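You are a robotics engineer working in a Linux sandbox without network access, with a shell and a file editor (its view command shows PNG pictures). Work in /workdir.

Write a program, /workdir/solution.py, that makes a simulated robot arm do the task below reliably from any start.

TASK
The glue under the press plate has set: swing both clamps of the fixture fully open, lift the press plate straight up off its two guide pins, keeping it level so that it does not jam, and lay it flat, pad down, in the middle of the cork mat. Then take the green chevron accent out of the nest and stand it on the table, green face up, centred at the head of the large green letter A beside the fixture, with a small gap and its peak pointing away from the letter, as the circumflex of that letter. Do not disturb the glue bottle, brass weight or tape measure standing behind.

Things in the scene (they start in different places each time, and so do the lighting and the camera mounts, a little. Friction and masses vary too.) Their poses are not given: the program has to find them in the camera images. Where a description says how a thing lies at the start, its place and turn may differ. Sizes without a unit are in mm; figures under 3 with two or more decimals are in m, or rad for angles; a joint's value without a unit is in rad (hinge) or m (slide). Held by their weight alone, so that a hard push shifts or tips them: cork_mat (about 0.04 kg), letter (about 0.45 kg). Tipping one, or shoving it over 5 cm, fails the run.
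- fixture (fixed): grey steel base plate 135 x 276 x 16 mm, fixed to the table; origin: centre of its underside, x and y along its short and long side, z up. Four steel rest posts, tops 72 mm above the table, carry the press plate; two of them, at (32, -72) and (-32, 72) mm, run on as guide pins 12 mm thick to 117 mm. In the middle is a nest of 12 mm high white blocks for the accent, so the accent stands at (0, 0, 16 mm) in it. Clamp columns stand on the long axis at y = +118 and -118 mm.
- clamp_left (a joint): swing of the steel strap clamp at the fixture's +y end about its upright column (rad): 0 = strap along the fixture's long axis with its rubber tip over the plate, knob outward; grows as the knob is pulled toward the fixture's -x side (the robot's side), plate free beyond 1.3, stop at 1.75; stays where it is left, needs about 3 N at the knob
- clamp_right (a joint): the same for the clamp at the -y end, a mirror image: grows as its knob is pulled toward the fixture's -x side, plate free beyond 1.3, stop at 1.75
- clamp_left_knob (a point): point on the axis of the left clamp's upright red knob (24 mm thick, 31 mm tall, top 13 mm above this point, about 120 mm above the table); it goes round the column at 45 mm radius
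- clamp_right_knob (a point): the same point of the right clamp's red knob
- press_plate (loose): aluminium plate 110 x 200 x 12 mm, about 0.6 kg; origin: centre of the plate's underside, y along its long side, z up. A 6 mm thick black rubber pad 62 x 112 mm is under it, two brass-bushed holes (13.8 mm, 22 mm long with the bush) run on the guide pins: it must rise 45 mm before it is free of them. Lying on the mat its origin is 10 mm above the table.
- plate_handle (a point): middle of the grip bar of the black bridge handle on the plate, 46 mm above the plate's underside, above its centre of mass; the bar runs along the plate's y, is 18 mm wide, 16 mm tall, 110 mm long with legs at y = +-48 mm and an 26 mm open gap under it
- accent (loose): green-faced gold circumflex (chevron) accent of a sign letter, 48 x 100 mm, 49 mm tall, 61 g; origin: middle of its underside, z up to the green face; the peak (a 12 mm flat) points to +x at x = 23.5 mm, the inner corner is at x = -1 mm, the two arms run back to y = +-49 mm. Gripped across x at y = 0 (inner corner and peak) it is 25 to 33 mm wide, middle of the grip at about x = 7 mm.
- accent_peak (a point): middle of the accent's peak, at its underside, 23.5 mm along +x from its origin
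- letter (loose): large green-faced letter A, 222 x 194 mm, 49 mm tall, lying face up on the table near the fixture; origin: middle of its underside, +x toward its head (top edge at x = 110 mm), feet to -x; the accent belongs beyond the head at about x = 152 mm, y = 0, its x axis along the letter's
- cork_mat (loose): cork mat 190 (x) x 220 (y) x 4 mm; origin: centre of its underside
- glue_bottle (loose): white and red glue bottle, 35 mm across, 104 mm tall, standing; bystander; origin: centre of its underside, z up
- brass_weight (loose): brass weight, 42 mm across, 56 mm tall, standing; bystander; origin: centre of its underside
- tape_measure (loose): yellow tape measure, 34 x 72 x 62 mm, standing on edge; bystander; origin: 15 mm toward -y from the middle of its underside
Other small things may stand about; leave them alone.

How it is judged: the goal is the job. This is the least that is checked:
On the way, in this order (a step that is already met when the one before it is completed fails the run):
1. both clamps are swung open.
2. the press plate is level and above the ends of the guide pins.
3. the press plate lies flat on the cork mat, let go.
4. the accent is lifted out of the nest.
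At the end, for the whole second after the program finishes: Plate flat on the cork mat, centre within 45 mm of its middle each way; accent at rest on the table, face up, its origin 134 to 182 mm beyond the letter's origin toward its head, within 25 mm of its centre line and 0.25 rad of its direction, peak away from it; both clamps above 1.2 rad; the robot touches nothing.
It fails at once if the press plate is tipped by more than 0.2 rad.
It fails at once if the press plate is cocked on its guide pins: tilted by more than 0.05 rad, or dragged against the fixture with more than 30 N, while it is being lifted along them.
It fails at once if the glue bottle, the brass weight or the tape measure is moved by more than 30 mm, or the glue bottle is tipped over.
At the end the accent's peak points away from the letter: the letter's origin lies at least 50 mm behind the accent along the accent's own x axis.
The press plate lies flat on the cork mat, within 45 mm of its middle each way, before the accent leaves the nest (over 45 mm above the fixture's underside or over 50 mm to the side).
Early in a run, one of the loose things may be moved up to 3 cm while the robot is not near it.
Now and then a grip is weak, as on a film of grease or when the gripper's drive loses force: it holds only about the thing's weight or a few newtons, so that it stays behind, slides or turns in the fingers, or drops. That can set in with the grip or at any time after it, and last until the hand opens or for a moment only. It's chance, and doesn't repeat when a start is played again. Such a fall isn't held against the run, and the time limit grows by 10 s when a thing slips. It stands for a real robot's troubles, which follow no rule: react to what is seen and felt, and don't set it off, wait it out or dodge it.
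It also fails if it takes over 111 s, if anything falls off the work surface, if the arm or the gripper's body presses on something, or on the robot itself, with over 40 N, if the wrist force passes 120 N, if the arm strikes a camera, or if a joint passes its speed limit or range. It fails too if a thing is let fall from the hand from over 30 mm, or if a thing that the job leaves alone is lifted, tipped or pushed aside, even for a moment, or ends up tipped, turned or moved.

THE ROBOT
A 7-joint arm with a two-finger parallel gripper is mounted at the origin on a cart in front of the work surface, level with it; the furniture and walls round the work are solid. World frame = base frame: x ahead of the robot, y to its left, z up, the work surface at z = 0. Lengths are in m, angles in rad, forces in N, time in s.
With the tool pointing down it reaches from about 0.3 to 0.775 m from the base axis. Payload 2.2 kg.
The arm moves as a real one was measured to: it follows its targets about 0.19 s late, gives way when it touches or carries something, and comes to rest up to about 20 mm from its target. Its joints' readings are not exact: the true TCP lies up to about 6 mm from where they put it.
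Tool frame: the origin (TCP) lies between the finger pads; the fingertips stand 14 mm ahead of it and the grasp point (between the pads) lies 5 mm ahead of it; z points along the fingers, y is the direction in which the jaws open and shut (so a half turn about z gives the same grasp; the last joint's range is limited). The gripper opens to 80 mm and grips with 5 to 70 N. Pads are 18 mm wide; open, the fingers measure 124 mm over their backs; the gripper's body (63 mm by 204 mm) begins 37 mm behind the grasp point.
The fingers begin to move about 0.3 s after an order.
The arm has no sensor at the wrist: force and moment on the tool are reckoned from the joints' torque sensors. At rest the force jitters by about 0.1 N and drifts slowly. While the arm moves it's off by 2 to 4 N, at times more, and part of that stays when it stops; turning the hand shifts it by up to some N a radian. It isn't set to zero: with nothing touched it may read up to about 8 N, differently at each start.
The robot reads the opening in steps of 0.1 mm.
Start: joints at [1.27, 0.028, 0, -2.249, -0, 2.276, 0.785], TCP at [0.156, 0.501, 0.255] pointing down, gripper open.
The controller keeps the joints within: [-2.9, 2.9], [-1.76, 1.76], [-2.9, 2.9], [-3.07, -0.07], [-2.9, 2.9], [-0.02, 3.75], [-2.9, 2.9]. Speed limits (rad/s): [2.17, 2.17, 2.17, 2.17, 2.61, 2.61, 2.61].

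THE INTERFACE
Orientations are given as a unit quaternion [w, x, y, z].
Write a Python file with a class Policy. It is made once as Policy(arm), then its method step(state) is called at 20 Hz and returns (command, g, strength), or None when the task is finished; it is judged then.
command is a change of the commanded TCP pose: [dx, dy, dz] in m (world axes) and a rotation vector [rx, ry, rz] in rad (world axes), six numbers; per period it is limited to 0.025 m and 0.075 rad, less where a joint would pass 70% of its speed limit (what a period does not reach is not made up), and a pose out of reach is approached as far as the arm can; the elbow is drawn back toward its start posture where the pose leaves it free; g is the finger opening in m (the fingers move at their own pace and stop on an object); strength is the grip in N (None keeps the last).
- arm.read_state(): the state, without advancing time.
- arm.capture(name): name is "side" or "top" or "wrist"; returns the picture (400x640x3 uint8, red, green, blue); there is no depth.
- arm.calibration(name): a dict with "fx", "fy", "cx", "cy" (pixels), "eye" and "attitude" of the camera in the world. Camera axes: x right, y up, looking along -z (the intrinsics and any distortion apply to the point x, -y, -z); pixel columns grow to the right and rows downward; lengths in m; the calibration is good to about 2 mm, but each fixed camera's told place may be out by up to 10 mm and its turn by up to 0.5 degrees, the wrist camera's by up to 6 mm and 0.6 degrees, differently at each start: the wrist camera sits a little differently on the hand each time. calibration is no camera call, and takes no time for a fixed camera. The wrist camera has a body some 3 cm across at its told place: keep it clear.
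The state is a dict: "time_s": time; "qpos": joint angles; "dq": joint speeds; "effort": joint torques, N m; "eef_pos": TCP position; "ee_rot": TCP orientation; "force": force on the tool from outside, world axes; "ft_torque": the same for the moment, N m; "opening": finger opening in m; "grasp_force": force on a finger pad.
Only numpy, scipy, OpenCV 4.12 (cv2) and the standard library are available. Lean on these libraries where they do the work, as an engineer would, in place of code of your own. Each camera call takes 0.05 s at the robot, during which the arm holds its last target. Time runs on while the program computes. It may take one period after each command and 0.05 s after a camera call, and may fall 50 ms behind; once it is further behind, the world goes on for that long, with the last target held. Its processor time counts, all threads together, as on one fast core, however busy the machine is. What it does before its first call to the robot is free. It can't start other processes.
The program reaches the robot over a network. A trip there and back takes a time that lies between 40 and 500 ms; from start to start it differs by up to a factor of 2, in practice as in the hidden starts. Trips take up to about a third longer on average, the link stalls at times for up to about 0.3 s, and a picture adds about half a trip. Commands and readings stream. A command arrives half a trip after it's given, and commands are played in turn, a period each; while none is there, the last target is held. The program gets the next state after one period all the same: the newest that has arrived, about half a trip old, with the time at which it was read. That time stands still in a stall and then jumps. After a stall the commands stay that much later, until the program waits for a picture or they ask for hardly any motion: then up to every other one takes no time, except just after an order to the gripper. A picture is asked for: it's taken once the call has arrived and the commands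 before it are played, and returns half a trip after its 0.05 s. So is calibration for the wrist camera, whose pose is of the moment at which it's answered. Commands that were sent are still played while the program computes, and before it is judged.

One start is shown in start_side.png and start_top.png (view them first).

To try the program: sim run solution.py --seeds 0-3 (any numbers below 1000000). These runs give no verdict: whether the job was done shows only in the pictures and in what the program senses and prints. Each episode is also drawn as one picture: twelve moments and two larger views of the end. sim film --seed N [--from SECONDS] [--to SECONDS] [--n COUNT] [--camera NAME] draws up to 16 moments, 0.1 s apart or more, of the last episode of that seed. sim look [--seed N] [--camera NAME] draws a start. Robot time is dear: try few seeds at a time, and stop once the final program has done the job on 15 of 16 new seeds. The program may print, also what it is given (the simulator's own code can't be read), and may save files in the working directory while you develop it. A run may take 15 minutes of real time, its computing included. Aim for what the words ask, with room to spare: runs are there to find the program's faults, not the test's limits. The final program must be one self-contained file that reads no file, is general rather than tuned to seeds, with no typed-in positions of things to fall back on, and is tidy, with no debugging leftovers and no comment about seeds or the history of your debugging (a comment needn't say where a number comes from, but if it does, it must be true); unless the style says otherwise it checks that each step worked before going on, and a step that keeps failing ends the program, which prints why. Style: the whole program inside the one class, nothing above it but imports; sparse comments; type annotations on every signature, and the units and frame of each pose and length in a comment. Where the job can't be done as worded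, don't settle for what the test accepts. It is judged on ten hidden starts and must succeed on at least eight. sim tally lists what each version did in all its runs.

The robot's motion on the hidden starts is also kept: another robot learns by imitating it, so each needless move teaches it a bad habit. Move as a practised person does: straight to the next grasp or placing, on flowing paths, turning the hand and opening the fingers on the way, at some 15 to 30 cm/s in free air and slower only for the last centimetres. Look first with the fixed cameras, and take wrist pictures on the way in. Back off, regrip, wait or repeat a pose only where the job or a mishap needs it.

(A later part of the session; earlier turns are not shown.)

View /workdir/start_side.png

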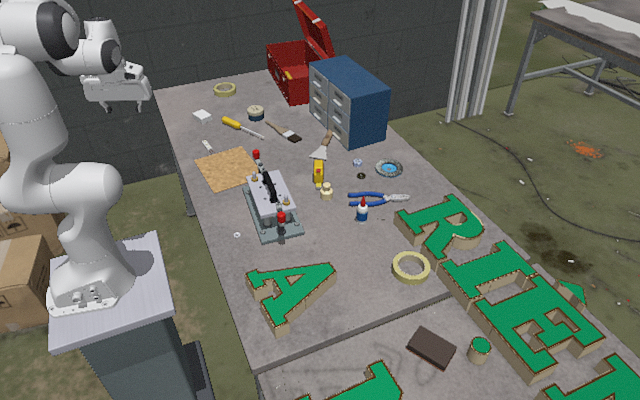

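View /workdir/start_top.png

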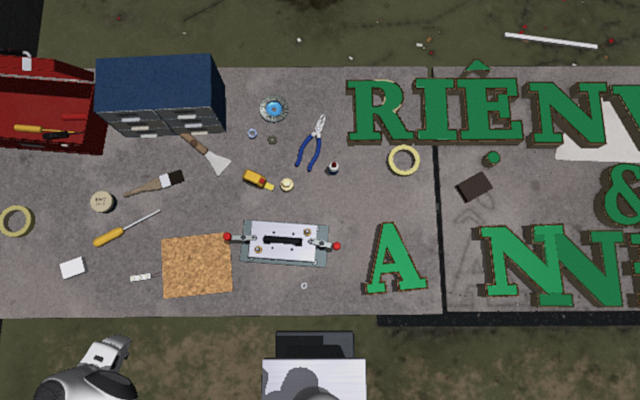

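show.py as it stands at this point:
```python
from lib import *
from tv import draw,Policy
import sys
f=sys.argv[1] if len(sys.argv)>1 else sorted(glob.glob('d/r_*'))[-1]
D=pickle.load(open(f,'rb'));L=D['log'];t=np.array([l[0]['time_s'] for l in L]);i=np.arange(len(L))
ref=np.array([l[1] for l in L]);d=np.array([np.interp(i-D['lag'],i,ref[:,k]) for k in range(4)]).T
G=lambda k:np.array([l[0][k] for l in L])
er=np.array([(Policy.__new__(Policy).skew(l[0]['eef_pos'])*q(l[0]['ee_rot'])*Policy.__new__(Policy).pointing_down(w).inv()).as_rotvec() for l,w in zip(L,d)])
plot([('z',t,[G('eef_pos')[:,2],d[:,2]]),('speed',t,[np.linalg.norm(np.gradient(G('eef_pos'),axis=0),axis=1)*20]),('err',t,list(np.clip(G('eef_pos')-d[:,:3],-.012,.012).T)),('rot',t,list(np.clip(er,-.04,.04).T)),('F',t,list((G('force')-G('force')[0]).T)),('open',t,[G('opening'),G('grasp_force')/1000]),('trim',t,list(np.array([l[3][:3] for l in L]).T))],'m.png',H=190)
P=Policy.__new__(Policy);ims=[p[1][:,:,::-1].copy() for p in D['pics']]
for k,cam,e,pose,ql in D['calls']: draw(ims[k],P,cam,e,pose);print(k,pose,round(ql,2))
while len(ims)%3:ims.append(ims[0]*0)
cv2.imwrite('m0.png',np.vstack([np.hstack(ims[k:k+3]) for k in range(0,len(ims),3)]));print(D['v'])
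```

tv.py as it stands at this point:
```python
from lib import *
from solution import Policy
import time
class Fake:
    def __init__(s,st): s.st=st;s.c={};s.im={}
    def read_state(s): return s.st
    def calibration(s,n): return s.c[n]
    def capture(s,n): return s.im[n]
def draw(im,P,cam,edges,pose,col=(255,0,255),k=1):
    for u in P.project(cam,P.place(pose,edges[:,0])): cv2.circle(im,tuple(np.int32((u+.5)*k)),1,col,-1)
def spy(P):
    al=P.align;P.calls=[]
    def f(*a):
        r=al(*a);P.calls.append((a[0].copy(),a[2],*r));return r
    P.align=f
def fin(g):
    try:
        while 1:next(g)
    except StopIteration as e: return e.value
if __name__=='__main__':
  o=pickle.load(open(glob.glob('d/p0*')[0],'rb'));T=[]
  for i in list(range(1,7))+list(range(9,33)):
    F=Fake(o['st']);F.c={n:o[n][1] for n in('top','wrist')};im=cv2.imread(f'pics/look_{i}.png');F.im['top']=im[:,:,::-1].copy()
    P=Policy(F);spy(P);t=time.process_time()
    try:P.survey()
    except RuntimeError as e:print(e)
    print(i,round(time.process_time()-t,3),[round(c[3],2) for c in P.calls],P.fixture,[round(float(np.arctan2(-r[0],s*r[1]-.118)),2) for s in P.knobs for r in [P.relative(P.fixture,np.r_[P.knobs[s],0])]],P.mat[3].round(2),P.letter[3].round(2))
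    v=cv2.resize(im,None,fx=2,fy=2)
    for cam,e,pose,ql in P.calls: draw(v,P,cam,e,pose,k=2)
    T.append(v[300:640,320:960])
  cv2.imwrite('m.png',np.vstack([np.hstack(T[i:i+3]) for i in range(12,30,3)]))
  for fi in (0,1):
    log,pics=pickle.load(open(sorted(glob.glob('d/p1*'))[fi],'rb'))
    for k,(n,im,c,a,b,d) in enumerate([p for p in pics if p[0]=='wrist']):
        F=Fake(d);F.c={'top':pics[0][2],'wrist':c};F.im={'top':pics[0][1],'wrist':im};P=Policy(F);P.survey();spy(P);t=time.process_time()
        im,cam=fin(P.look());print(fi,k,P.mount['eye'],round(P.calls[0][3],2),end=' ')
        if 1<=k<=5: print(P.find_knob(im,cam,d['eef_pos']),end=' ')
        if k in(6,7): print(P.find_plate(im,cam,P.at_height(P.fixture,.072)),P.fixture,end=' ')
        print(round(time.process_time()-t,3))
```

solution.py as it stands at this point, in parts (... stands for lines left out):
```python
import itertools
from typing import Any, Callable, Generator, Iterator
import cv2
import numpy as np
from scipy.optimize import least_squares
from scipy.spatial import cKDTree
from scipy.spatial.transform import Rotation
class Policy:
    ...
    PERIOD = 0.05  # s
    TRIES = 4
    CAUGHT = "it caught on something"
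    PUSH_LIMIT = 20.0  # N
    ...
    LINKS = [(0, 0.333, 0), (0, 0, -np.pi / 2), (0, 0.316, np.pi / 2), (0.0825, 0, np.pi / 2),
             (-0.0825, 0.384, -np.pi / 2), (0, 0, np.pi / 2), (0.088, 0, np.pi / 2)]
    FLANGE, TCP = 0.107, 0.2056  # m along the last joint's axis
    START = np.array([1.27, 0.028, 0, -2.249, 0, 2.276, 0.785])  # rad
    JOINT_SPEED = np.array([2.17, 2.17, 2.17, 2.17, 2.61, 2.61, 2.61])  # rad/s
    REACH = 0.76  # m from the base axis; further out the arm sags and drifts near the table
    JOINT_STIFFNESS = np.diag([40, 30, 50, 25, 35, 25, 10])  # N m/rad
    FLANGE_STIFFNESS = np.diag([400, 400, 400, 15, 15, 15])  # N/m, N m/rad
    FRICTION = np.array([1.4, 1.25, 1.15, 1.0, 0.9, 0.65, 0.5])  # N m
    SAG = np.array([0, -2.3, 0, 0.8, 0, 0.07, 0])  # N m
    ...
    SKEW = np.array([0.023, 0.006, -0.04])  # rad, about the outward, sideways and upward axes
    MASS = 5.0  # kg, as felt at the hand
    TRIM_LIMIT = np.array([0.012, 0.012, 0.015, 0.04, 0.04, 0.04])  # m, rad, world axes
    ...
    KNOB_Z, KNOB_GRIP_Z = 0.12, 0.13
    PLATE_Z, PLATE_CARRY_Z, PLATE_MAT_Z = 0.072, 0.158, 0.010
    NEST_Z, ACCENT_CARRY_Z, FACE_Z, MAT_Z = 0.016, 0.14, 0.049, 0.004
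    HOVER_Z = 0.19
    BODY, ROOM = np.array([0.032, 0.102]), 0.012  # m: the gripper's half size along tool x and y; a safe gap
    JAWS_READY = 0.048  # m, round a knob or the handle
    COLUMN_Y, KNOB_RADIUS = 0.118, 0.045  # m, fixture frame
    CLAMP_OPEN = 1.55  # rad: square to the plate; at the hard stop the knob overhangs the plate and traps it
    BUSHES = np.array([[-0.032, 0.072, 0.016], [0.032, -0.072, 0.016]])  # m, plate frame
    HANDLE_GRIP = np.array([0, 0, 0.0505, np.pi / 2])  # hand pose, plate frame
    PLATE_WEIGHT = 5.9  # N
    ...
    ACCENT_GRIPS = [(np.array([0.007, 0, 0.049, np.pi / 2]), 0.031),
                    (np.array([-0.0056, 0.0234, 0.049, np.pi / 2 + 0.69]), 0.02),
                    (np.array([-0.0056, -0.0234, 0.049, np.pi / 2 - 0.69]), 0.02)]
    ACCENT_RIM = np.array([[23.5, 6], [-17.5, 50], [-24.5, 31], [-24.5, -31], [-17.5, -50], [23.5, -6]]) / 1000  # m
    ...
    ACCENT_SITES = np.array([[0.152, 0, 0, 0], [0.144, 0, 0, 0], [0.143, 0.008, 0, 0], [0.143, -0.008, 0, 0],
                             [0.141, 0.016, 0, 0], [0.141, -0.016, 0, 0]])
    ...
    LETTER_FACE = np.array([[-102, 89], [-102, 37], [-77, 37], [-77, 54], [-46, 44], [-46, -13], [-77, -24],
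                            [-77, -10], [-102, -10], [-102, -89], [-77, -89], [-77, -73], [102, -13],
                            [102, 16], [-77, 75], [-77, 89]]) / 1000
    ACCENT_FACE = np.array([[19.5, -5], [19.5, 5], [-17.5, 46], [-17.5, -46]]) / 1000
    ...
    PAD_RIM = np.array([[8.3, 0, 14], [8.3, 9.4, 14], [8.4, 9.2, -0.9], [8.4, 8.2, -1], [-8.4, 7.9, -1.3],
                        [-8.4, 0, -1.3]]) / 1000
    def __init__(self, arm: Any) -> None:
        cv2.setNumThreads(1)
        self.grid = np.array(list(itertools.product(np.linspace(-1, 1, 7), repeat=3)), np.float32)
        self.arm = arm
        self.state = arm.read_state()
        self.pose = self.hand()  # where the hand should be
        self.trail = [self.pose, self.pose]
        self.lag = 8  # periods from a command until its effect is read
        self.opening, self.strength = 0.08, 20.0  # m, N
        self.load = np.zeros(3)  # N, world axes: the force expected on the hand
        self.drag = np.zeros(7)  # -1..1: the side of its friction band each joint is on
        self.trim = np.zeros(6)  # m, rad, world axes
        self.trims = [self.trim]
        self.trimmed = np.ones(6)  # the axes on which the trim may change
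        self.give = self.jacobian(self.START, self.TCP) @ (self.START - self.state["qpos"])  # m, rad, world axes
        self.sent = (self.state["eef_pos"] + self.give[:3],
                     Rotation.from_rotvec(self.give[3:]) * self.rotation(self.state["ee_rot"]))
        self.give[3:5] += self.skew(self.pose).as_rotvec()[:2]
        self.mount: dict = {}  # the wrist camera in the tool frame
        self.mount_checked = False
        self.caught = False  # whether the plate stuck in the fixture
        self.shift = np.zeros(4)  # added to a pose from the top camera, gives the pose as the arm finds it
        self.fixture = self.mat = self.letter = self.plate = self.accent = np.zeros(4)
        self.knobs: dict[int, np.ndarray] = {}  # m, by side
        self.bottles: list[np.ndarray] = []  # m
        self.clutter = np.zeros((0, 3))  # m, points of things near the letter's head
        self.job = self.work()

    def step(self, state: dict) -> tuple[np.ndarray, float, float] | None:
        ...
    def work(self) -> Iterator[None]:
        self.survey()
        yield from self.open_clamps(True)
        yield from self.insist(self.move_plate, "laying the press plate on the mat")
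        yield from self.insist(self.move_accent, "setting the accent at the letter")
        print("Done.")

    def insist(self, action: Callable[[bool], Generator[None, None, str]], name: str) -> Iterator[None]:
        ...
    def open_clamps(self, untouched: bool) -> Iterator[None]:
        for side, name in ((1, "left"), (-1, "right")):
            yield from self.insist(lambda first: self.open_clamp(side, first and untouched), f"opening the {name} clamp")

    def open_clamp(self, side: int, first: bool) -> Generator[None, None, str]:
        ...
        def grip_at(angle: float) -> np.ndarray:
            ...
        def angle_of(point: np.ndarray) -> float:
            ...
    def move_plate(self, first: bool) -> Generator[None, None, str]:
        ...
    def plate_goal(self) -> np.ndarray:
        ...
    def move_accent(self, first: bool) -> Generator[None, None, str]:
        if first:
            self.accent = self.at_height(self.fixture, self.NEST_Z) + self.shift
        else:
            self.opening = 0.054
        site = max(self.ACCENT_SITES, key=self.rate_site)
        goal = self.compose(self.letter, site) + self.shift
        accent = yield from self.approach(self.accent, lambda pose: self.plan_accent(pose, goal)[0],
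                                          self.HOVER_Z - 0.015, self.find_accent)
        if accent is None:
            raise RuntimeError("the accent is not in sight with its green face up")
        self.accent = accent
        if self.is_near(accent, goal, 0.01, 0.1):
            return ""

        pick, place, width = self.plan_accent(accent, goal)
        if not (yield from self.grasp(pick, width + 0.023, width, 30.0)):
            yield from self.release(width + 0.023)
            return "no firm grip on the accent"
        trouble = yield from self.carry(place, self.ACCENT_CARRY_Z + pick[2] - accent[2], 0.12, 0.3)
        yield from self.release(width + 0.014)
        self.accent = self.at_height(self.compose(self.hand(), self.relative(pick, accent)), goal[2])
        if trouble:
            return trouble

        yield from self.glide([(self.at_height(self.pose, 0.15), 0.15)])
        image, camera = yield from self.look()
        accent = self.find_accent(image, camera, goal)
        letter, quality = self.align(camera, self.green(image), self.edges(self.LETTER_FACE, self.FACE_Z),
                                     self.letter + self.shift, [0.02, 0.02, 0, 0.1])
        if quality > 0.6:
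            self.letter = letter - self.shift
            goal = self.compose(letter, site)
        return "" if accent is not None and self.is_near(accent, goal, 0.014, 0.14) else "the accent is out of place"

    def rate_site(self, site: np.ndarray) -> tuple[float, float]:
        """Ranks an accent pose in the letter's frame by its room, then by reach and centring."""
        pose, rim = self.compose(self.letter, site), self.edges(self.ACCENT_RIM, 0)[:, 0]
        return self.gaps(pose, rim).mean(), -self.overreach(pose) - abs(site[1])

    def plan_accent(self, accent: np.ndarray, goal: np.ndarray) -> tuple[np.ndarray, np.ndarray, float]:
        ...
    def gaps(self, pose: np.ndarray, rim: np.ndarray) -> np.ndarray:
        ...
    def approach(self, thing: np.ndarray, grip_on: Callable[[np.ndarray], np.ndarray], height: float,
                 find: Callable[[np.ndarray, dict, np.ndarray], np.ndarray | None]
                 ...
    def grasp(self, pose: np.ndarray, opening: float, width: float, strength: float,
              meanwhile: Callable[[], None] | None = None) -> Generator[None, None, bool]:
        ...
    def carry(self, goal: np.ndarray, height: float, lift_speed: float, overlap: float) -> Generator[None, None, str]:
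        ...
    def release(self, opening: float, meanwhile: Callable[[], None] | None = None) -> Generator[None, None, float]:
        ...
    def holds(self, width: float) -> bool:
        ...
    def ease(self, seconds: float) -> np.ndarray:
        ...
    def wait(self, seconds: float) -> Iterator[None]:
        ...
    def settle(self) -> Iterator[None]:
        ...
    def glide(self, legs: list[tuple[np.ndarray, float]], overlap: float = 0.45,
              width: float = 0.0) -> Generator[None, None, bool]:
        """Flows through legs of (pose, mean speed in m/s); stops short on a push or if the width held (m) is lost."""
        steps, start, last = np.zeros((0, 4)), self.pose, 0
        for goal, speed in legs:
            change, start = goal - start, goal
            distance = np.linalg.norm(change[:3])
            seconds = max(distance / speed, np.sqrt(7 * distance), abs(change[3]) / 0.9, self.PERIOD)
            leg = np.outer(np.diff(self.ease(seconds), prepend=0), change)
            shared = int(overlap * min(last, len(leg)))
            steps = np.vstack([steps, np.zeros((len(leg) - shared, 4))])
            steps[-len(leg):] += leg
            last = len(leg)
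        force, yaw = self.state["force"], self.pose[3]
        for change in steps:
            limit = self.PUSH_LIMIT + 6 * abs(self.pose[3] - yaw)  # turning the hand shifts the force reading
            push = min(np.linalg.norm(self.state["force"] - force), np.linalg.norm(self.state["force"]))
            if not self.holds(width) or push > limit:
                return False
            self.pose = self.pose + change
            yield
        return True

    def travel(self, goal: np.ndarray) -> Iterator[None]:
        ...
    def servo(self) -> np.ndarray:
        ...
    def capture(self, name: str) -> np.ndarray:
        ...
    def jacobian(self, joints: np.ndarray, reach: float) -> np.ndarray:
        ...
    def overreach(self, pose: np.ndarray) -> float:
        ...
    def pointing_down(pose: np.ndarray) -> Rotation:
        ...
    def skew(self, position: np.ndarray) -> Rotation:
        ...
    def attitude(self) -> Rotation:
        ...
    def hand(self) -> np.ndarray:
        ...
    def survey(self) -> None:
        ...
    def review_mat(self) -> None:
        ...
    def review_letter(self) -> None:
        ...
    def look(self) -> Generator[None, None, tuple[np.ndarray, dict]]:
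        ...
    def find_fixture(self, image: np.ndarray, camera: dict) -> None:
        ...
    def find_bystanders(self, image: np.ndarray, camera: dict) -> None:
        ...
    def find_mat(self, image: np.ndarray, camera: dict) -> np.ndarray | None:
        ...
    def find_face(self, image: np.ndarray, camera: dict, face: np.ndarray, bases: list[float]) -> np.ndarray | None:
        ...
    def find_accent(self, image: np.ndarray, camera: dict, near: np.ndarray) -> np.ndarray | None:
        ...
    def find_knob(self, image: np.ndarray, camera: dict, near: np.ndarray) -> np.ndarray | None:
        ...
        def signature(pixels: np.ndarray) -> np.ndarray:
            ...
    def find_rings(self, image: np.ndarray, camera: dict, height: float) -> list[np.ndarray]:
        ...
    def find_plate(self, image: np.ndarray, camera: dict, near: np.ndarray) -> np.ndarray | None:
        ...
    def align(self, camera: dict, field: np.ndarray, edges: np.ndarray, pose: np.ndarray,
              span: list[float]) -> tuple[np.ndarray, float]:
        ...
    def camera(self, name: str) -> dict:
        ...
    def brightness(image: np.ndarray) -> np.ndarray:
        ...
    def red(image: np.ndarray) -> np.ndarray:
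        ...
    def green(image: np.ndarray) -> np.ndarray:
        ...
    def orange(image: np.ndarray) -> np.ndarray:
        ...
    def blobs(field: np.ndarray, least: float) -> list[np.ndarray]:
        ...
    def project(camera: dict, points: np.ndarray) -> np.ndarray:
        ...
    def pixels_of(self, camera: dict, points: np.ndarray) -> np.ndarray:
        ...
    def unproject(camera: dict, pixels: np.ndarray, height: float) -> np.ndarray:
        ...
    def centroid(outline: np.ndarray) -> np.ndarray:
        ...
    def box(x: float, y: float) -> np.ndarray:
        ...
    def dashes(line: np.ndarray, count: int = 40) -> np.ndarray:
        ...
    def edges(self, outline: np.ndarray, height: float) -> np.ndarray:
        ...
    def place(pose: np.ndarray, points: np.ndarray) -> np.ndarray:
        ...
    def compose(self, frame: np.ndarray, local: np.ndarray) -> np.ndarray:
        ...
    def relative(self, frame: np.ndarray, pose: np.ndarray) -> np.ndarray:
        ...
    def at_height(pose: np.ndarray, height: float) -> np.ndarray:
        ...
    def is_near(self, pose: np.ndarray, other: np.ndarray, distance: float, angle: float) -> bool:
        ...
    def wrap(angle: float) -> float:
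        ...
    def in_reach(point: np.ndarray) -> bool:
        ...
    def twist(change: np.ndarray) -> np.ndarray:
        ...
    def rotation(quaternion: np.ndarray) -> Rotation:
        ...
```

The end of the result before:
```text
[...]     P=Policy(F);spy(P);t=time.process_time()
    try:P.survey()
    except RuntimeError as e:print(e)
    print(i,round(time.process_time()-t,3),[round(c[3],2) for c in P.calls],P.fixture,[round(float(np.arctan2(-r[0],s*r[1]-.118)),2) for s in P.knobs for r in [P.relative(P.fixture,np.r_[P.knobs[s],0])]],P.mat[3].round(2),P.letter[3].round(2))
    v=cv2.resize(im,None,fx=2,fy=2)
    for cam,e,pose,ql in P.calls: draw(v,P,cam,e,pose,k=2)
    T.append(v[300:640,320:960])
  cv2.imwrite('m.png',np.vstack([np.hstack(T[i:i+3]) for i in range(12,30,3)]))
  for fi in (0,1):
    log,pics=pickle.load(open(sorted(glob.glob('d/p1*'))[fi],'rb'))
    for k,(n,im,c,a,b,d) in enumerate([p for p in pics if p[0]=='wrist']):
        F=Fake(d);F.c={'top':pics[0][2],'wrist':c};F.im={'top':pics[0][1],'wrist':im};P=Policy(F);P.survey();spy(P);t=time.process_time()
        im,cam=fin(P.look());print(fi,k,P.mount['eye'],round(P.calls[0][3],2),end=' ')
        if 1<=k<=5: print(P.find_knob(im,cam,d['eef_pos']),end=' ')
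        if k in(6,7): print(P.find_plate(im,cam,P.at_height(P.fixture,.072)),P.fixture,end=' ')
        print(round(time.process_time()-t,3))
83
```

```bash
cd /workdir && cat > e2.py <<'EOF'
exec(open('ed.py').read())
rep('''            push = min(np.linalg.norm(self.state["force"] - force), np.linalg.norm(self.state["force"]))
            if not self.holds(width) or push > limit:
''','''            growing = np.linalg.norm(self.state["force"]) > np.linalg.norm(force)
            if not self.holds(width) or (growing and np.linalg.norm(self.state["force"] - force) > limit):
''')
save()
EOF
python3 e2.py; cat > tr.py <<'EOF'
from tv import *
o=pickle.load(open(glob.glob('d/p0*')[0],'rb'))
for n,i in enumerate(list(range(1,7))+list(range(9,63))):
    R=[]
    for lim in (.8,.84):
        F=Fake(o['st']);F.c={n:o[n][1] for n in('top','wrist')};im=cv2.imread(f'pics/look_{i}.png');F.im['top']=im[:,:,::-1].copy()
        P=Policy(F);P.in_reach=lambda p:p[0]>0 and .25<np.hypot(p[0],p[1])<lim;P.survey();R.append(np.r_[P.fixture,P.mat,P.letter])
    site=max(P.ACCENT_SITES,key=P.rate_site);g=P.compose(P.letter,site)
    pick,place,w=P.plan_accent(P.at_height(P.fixture,.016),g)
    print(n,abs(R[0]-R[1]).max()>1e-9,site[:2],w,np.hypot(*place[:2]).round(3),np.hypot(*P.mat[:2]).round(2))
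EOF
python3 tr.py
```

```bash
cd /workdir && sim run dev.py --seeds 25,39 2>&1 | tail -20; python3 audit.py 2
```

```text
0 False [0.152 0.   ] 0.031 0.673 0.56
1 False [0.144 0.   ] 0.031 0.767 0.62
2 False [0.152 0.   ] 0.031 0.685 0.56
3 False [0.152 0.   ] 0.031 0.744 0.61
4 False [0.152 0.   ] 0.031 0.734 0.46
5 False [0.152 0.   ] 0.031 0.637 0.56
6 False [0.152 0.   ] 0.031 0.708 0.64
7 False [0.152 0.   ] 0.031 0.69 0.64
8 False [0.152 0.   ] 0.02 0.738 0.57
9 False [0.152 0.   ] 0.031 0.745 0.53
10 False [0.152 0.   ] 0.031 0.757 0.54
11 False [0.144 0.   ] 0.031 0.792 0.5
12 False [0.152 0.   ] 0.031 0.685 0.62
13 False [0.152 0.   ] 0.031 0.734 0.61
14 False [0.152 0.   ] 0.031 0.652 0.57
15 False [0.152 0.   ] 0.02 0.752 0.43
16 False [0.144 0.   ] 0.031 0.783 0.56
17 False [0.152 0.   ] 0.031 0.697 0.57
18 False [0.152 0.   ] 0.02 0.734 0.49
19 False [0.152 0.   ] 0.02 0.764 0.55
20 False [0.141 0.016] 0.02 0.765 0.52
21 False [0.152 0.   ] 0.031 0.664 0.58
22 False [0.152 0.   ] 0.031 0.643 0.59
23 False [0.152 0.   ] 0.031 0.632 0.61
24 False [0.152 0.   ] 0.031 0.724 0.64
25 False [0.144 0.   ] 0.031 0.832 0.47
26 False [0.152 0.   ] 0.031 0.651 0.53
27 False [0.152 0.   ] 0.031 0.71 0.62
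28 False [0.152 0.   ] 0.031 0.676 0.55
29 False [0.152 0.   ] 0.031 0.722 0.52
30 False [0.152 0.   ] 0.031 0.674 0.58
31 False [0.152 0.   ] 0.031 0.706 0.63
32 False [0.152 0.   ] 0.031 0.752 0.62
33 False [0.152 0.   ] 0.031 0.709 0.51
34 False [0.144 0.   ] 0.031 0.761 0.56
35 False [0.152 0.   ] 0.031 0.734 0.61
36 False [0.152 0.   ] 0.031 0.658 0.58
37 False [0.152 0.   ] 0.031 0.66 0.6
38 False [0.144 0.   ] 0.031 0.795 0.45
39 False [0.144 0.   ] 0.02 0.796 0.63
40 False [0.152 0.   ] 0.031 0.708 0.57
41 False [0.144 0.   ] 0.02 0.767 0.51
42 False [0.152 0.   ] 0.031 0.666 0.66
43 False [0.152 0.   ] 0.031 0.74 0.61
44 False [0.152 0.   ] 0.031 0.709 0.65
45 False [0.152 0.   ] 0.031 0.631 0.53
46 False [0.152 0.   ] 0.031 0.664 0.56
47 False [0.152 0.   ] 0.031 0.739 0.49
48 False [0.152 0.   ] 0.02 0.725 0.67
49 False [0.152 0.   ] 0.031 0.691 0.57
50 False [0.152 0.   ] 0.031 0.696 0.52
51 False [0.152 0.   ] 0.031 0.634 0.63
52 False [0.152 0.   ] 0.031 0.684 0.54
53 False [0.152 0.   ] 0.031 0.701 0.53
54 False [0.152 0.   ] 0.031 0.712 0.53
55 False [0.152 0.   ] 0.031 0.649 0.58
56 False [0.152 0.   ] 0.031 0.704 0.57
57 False [0.144 0.   ] 0.031 0.781 0.5
58 False [0.152 0.   ] 0.031 0.677 0.66
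59 False [0.152 0.   ] 0.031 0.717 0.53
```

```text
seed 25: ran (45.48 s)
  peaks (forces smoothed over 0.04 s; joint_speed as a share of its limit): {'wrist_N': 32.63, 'joint_speed': 0.48}
  printed:
    34.6 s, setting the accent at the letter: the accent is out of place
    Done.
    /workdir/d/r_17992268961.pkl lag 8 shift [0.0145 0.0037 0.001  0.0057] mount [ 0.0788 -0.0114 -0.0749]
seed 39: ran (37.28 s, 0.05 s of it while the program computed)
  peaks (forces smoothed over 0.04 s; joint_speed as a share of its limit): {'wrist_N': 26.05, 'joint_speed': 0.49}
  printed:
    Done.
    /workdir/d/r_17992268729.pkl lag 9 shift [0.0041 0.0035 0.0021 0.0022] mount [ 0.0737 -0.0176 -0.076 ]
seed 25 drawn, picture: /workdir/pics/film_22_25.png
seed 39 drawn, picture: /workdir/pics/film_22_39.png
2 run
17992268729.pkl [(-1, 1.55), (1, 1.55)] [(5.2, 23.5, 0.5), (11.6, 23.5, 0.4), (17.6, 17.8, 0.8), (29.0, 20.0, 0.3)] 
     tilt 0.004 xy 2.6 Fxy 1.3 Fz -7.6 accent [150.   4.   0.   7.] q 0.86 0.86 tau2 -89.0 r 0.787 minq [0.99, 0.94, 0.92, 0.99, 0.92, 0.86]
17992268961.pkl [(-1, 1.59), (1, 1.56)] [(4.9, 23.3, 1.4), (11.0, 23.3, 1.2), (16.7, 17.7, 0.3), (26.7, 20.1, 0.2), (39.0, 20.7, 7.7)] 
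     tilt 0.004 xy 2.7 Fxy 1.6 Fz -6.1 accent [142.  -9.   0.   8.] q 0.88 0.77 tau2 -88.0 r 0.785 minq [0.98, 0.82, 0.92, 0.98, 0.92, 0.85, 0.92, 0.88]
```

```bash
cd /workdir && python3 show.py d/r_17992268961.pkl
```

View /workdir/m0.png

View /workdir/m.png

```text
0 [ 0.5919  0.0446  0.     -0.0368] 0.86
0 [ 0.4067 -0.2283  0.     -0.0792] 0.92
0 [0.5207 0.3903 0.     0.0731] 0.98
1 [-0.0043 -0.0023 -0.0043  0.    ] 0.82
4 [ 0.4067 -0.2283  0.     -0.0792] 0.92
5 [0.5064 0.4097 0.     0.0702] 0.98
6 [ 0.611   0.0355  0.001  -0.0622] 0.64
6 [ 0.6067  0.048   0.017  -0.0444] 0.92
6 [ 0.5978  0.0691  0.05   -0.0444] 0.53
7 [0.6723 0.4304 0.001  0.0568] 0.85
7 [0.6662 0.4327 0.017  0.0652] 0.59
7 [0.5212 0.4127 0.001  0.0277] 0.85
8 [0.6718 0.4329 0.001  0.0548] 0.92
8 [0.6755 0.4334 0.017  0.0607] 0.61
9 [0.6605 0.4085 0.001  0.0311] 0.88
9 [0.6647 0.4157 0.017  0.0385] 0.65
9 [0.5187 0.4147 0.001  0.0228] 0.77
{'fixture': array([ 0.5919,  0.0446,  0.    , -0.0368]), 'mat': array([ 0.4067, -0.2283,  0.    , -0.0792]), 'letter': array([0.5042, 0.411 , 0.    , 0.0171]), 'plate': array([ 0.423 , -0.2265,  0.01  , -0.072 ]), 'accent': array([0.6648, 0.4165, 0.001 , 0.0266]), 'shift': array([0.0145, 0.0037, 0.001 , 0.0057])}
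```

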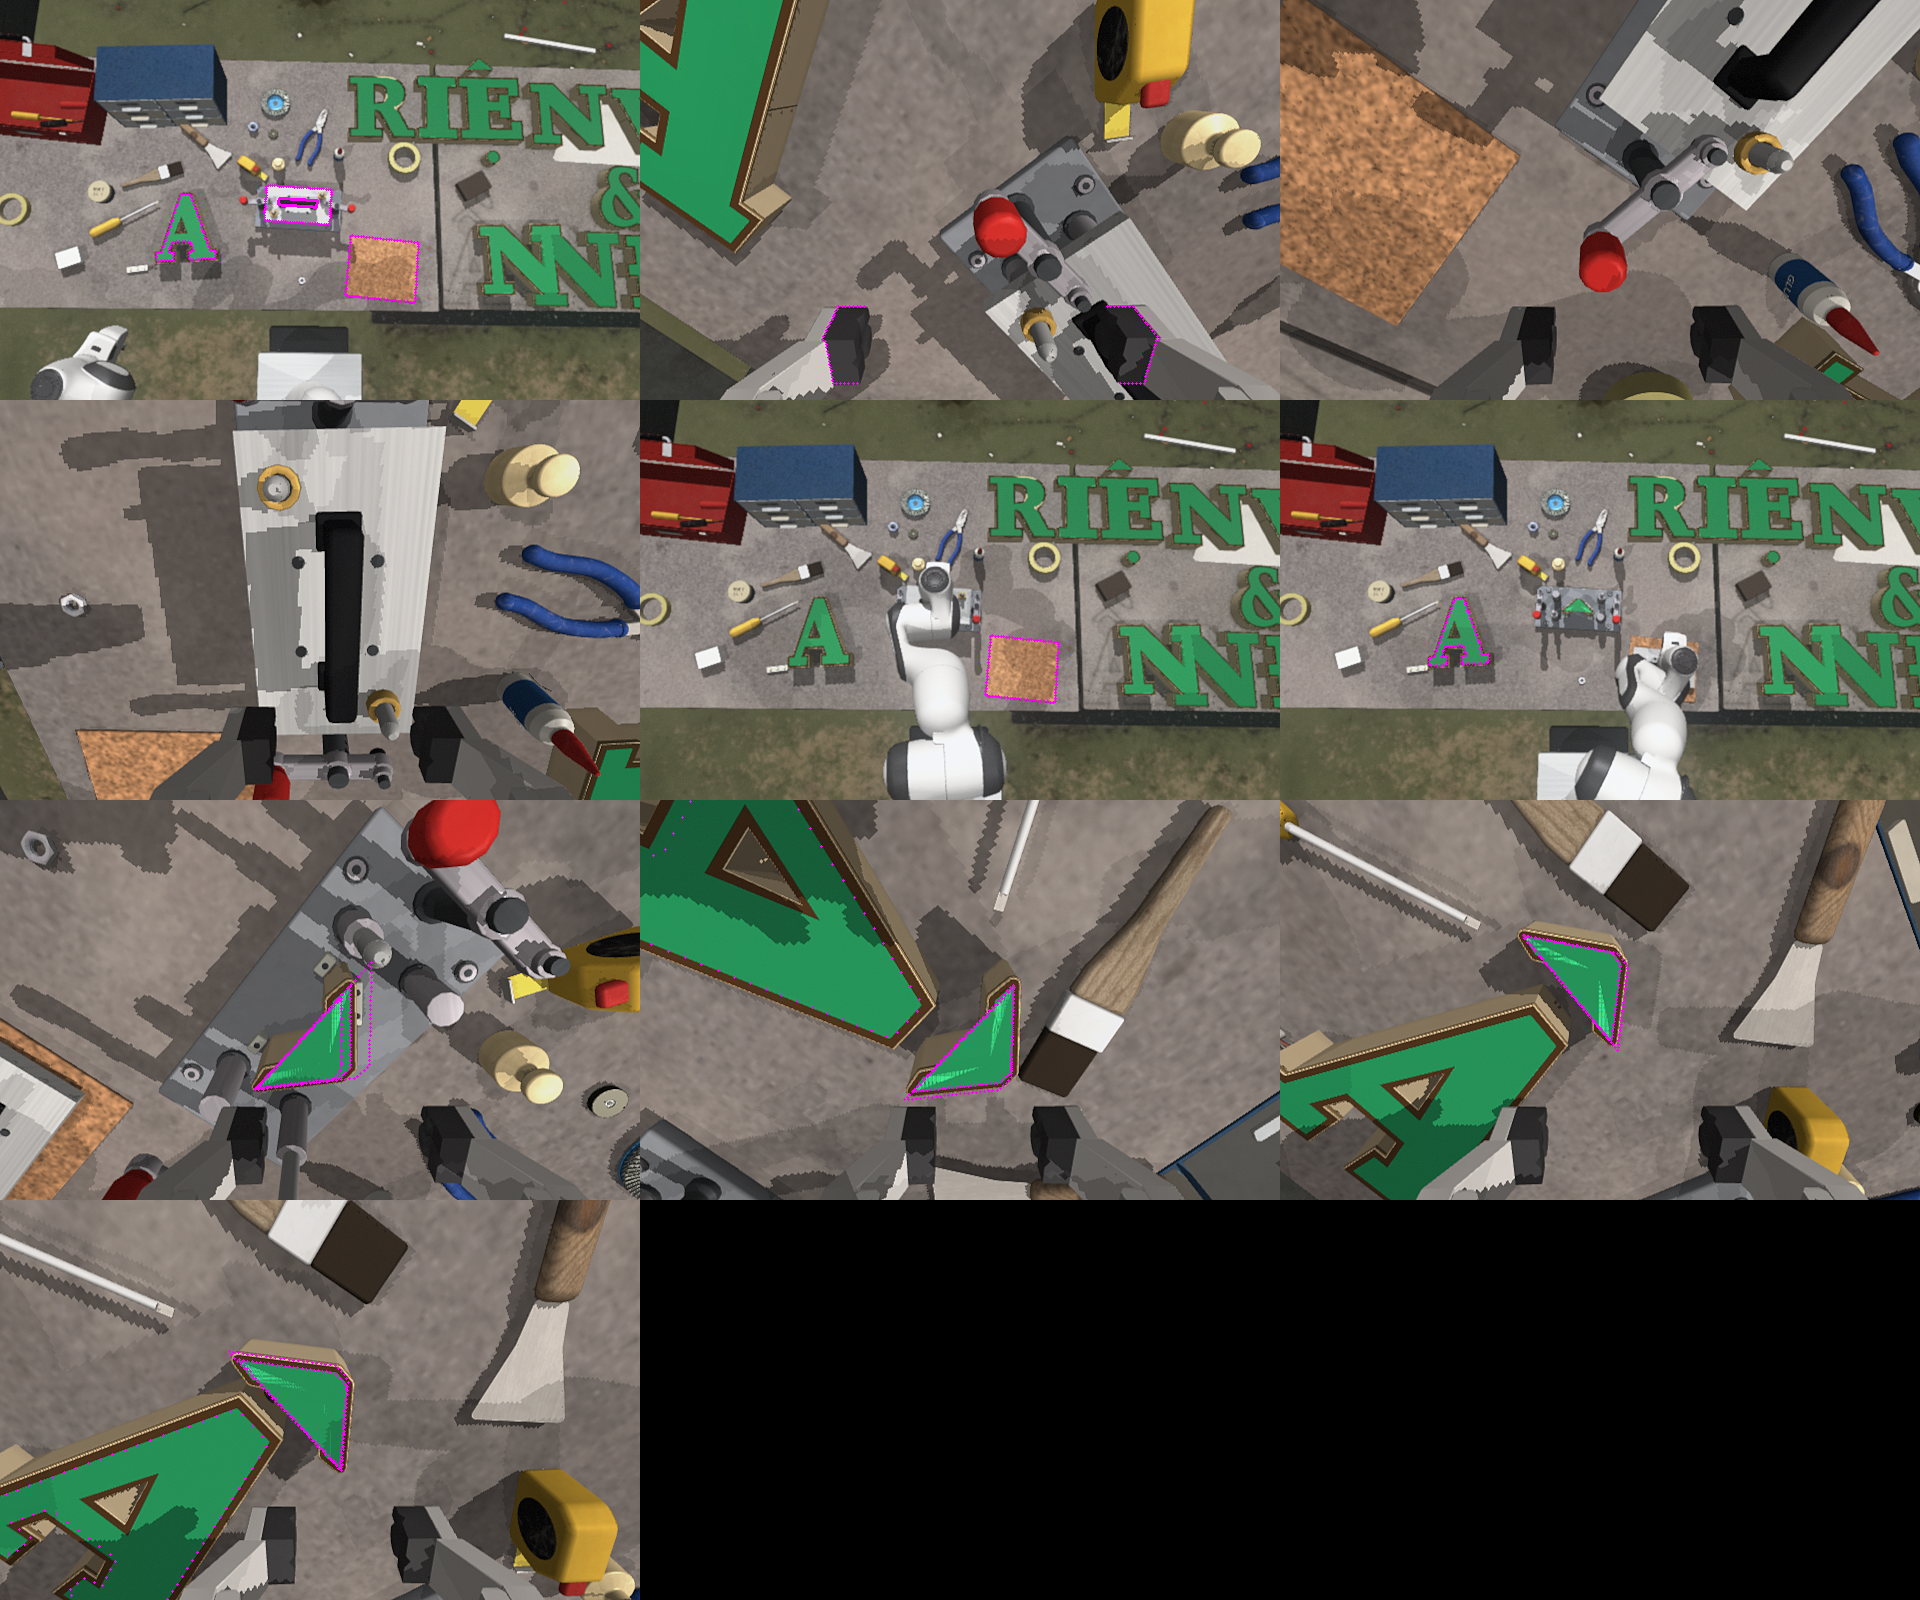

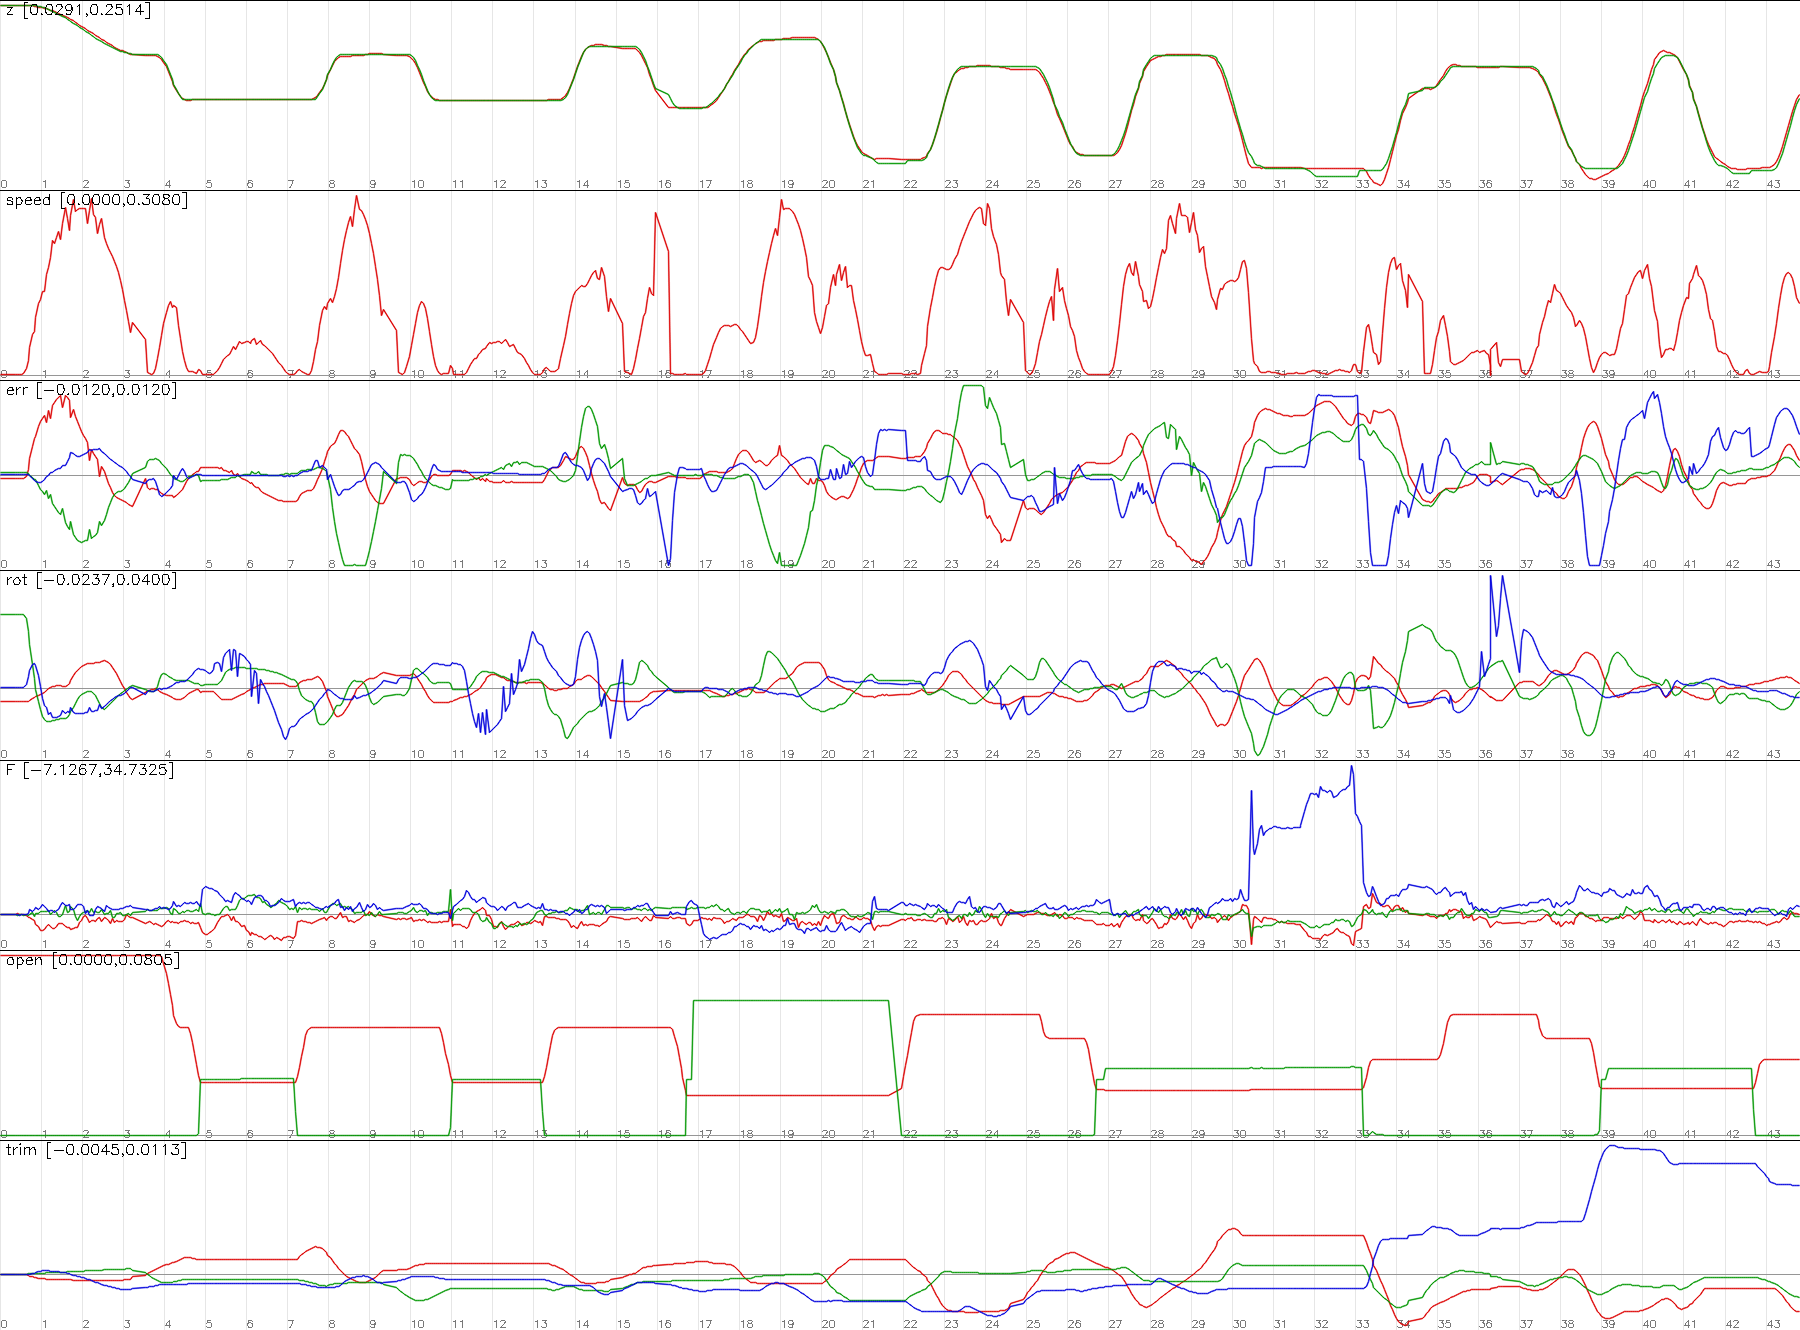

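```bash
cd /workdir && cat > e3.py <<'EOF'
exec(open('ed.py').read())
rep('''        if self.is_near(accent, goal, 0.01, 0.1):
            return ""
''','''        if self.accent_is_set():
            return ""
''')
rep('''            self.letter = letter - self.shift
            goal = self.compose(letter, site)
        return "" if accent is not None and self.is_near(accent, goal, 0.014, 0.14) else "the accent is out of place"
''','''            self.letter = letter - self.shift
        if accent is None:
            return "the accent is not standing where it was let go"
        self.accent = accent
        return "" if self.accent_is_set() else "the accent is out of place"

    def accent_is_set(self) -> bool:
        x, y, z, yaw = self.relative(self.letter + self.shift, self.accent)  # m, rad, letter frame
        return 0.137 < x < 0.17 and abs(y) < 0.02 and z < self.NEST_Z + 0.01 and abs(self.wrap(yaw)) < 0.15
''')
rep('''        print("Done.")
''','''        x, y, _, yaw = self.relative(self.letter + self.shift, self.accent)
        print(f"Done: the accent stands at x = {x:.3f} m, y = {y:.3f} m, {self.wrap(yaw):.2f} rad on the letter's axes")
''')
rep('''            yield from self.insist(lambda first: self.open_clamp(side, first and untouched), f"opening the {name} clamp")''',
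'''            yield from self.insist(lambda first: self.open_clamp(side, first and untouched),
                                   f"opening the {name} clamp")''')
rep('''        self.sent = (self.state["eef_pos"] + self.give[:3],
''','''        self.sent = (self.state["eef_pos"] + self.give[:3],  # the commanded TCP: m and a rotation, world frame
''')
save()
EOF
python3 e3.py; awk 'length>120{print FILENAME": "FNR": "length}' solution.py; python3 -m pyflakes solution.py 2>&1 | head; python3 - <<'EOF'
import ast,re
src=open('/workdir/solution.py').read();t=ast.parse(src)
print([type(n).__name__ for n in t.body])
for n in ast.walk(t):
    if isinstance(n,ast.FunctionDef):
        if n.returns is None or any(a.annotation is None and a.arg!='self' for a in n.args.args): print('unannotated',n.name)
        if len(re.findall(r'\b'+n.name+r'\b',src))<2: print('unused',n.name)
for k in set(re.findall(r'\b[A-Z][A-Z_]{2,}\b',src)):
    if len(re.findall(r'\b'+k+r'\b',src))<2: print('once',k)
EOF
sim run solution.py --seeds 100-103 2>&1 | tail -30
```

```text
['Import', 'ImportFrom', 'Import', 'Import', 'ImportFrom', 'ImportFrom', 'ImportFrom', 'ClassDef']
unused __init__
unused step
once INTER_LINEAR
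once RETR_EXTERNAL
once CHAIN_APPROX_NONE
seed 100: ran (34.89 s)
  peaks (forces smoothed over 0.04 s; joint_speed as a share of its limit): {'wrist_N': 11.65, 'joint_speed': 0.51}
  printed:
    Done: the accent stands at x = 0.155 m, y = -0.001 m, 0.06 rad on the letter's axes
seed 101: ran (34.17 s)
  peaks (forces smoothed over 0.04 s; joint_speed as a share of its limit): {'wrist_N': 10.33, 'joint_speed': 0.49}
  printed:
    Done: the accent stands at x = 0.154 m, y = -0.001 m, 0.03 rad on the letter's axes
seed 102: ran (34.65 s)
  peaks (forces smoothed over 0.04 s; joint_speed as a share of its limit): {'wrist_N': 13.21, 'joint_speed': 0.5}
  printed:
    Done: the accent stands at x = 0.152 m, y = 0.001 m, 0.05 rad on the letter's axes
seed 103: ran (38.78 s)
  peaks (forces smoothed over 0.04 s; joint_speed as a share of its limit): {'wrist_N': 9.57, 'joint_speed': 0.56}
  printed:
    18.9 s, laying the press plate on the mat: it slipped from the fingers
    Done: the accent stands at x = 0.147 m, y = 0.004 m, 0.01 rad on the letter's axes
seed 100 drawn, picture: /workdir/pics/film_26_100.png
seed 101 drawn, picture: /workdir/pics/film_26_101.png
seed 102 drawn, picture: /workdir/pics/film_26_102.png
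seed 103 drawn, picture: /workdir/pics/film_26_103.png
4 run
```

View /workdir/pics/film_26_103.png

View /workdir/pics/film_26_100.png

```bash
cd /workdir && sim tally | tail -3; sim film --seed 103 --from 17 --to 23 --n 16
```

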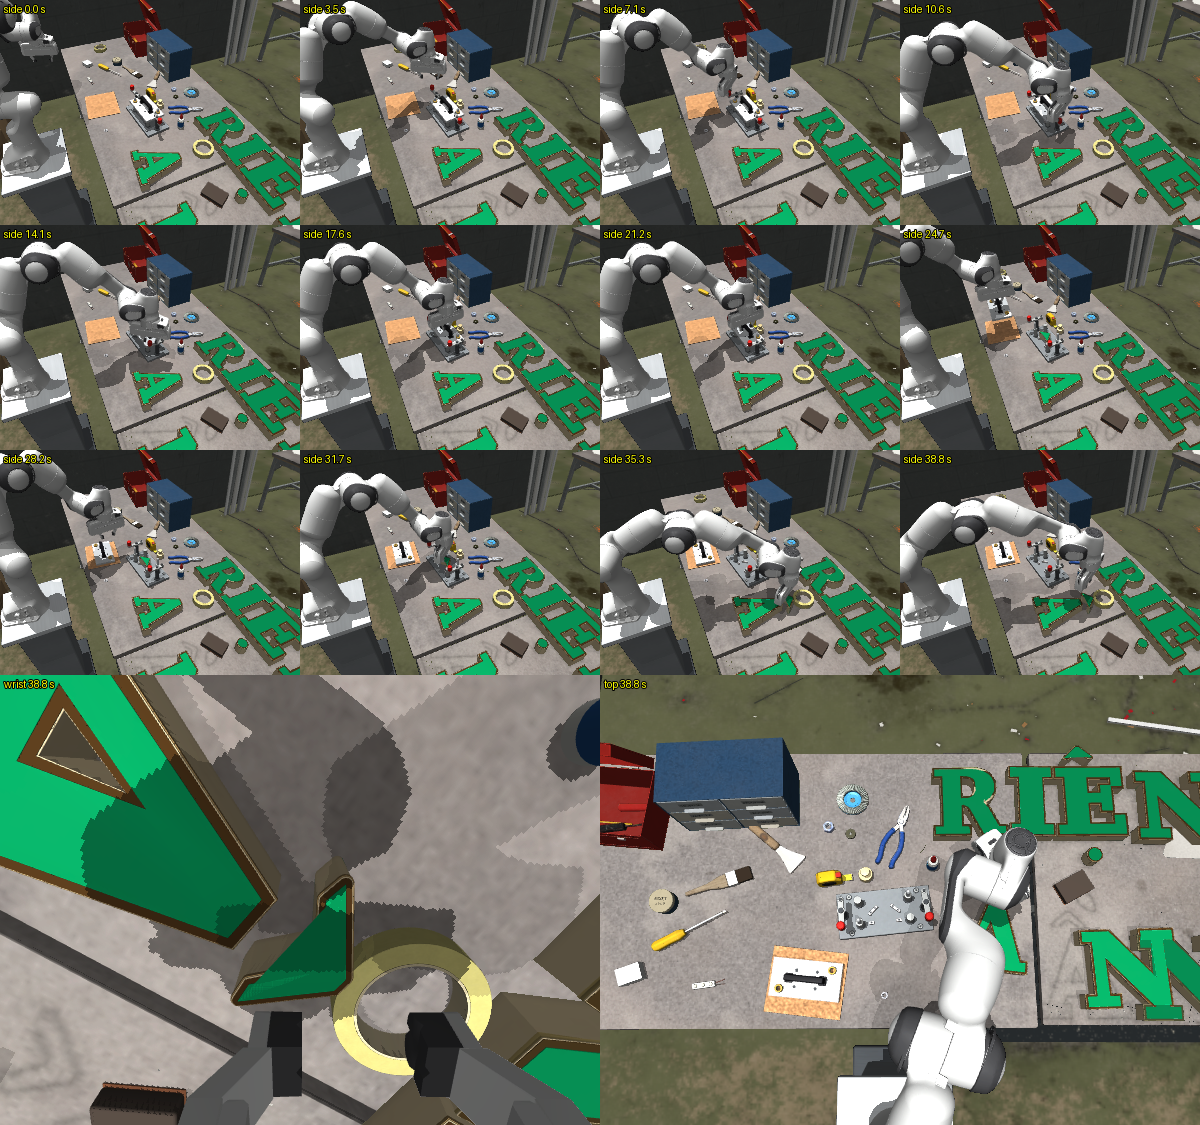

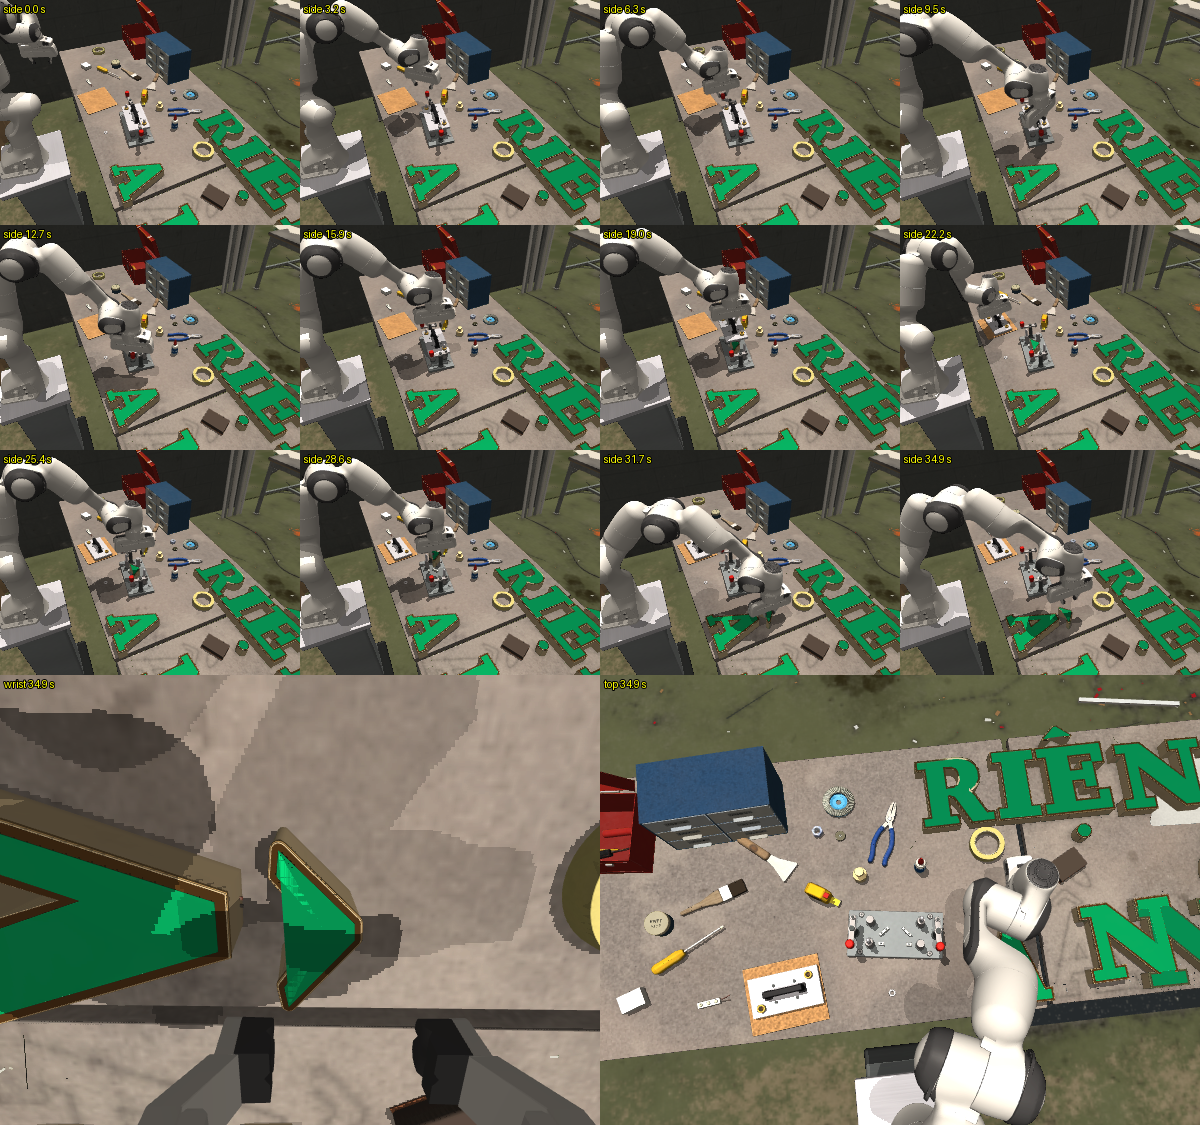

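```text
version 9, dev.py: 2 runs, on seeds 25,39; peak wrist force 24 N, highest fall 0 mm, largest shift of a thing to be left alone 0 mm
version 10, dev.py: 2 runs, on seeds 25,39; peak wrist force 33 N, highest fall 4 mm, largest shift of a thing to be left alone 0 mm
version 11, solution.py as it stands: 4 runs, on seeds 100-103; peak wrist force 13 N, highest fall 0 mm, largest shift of a thing to be left alone 0 mm
picture: /workdir/pics/part_2_103.png
```

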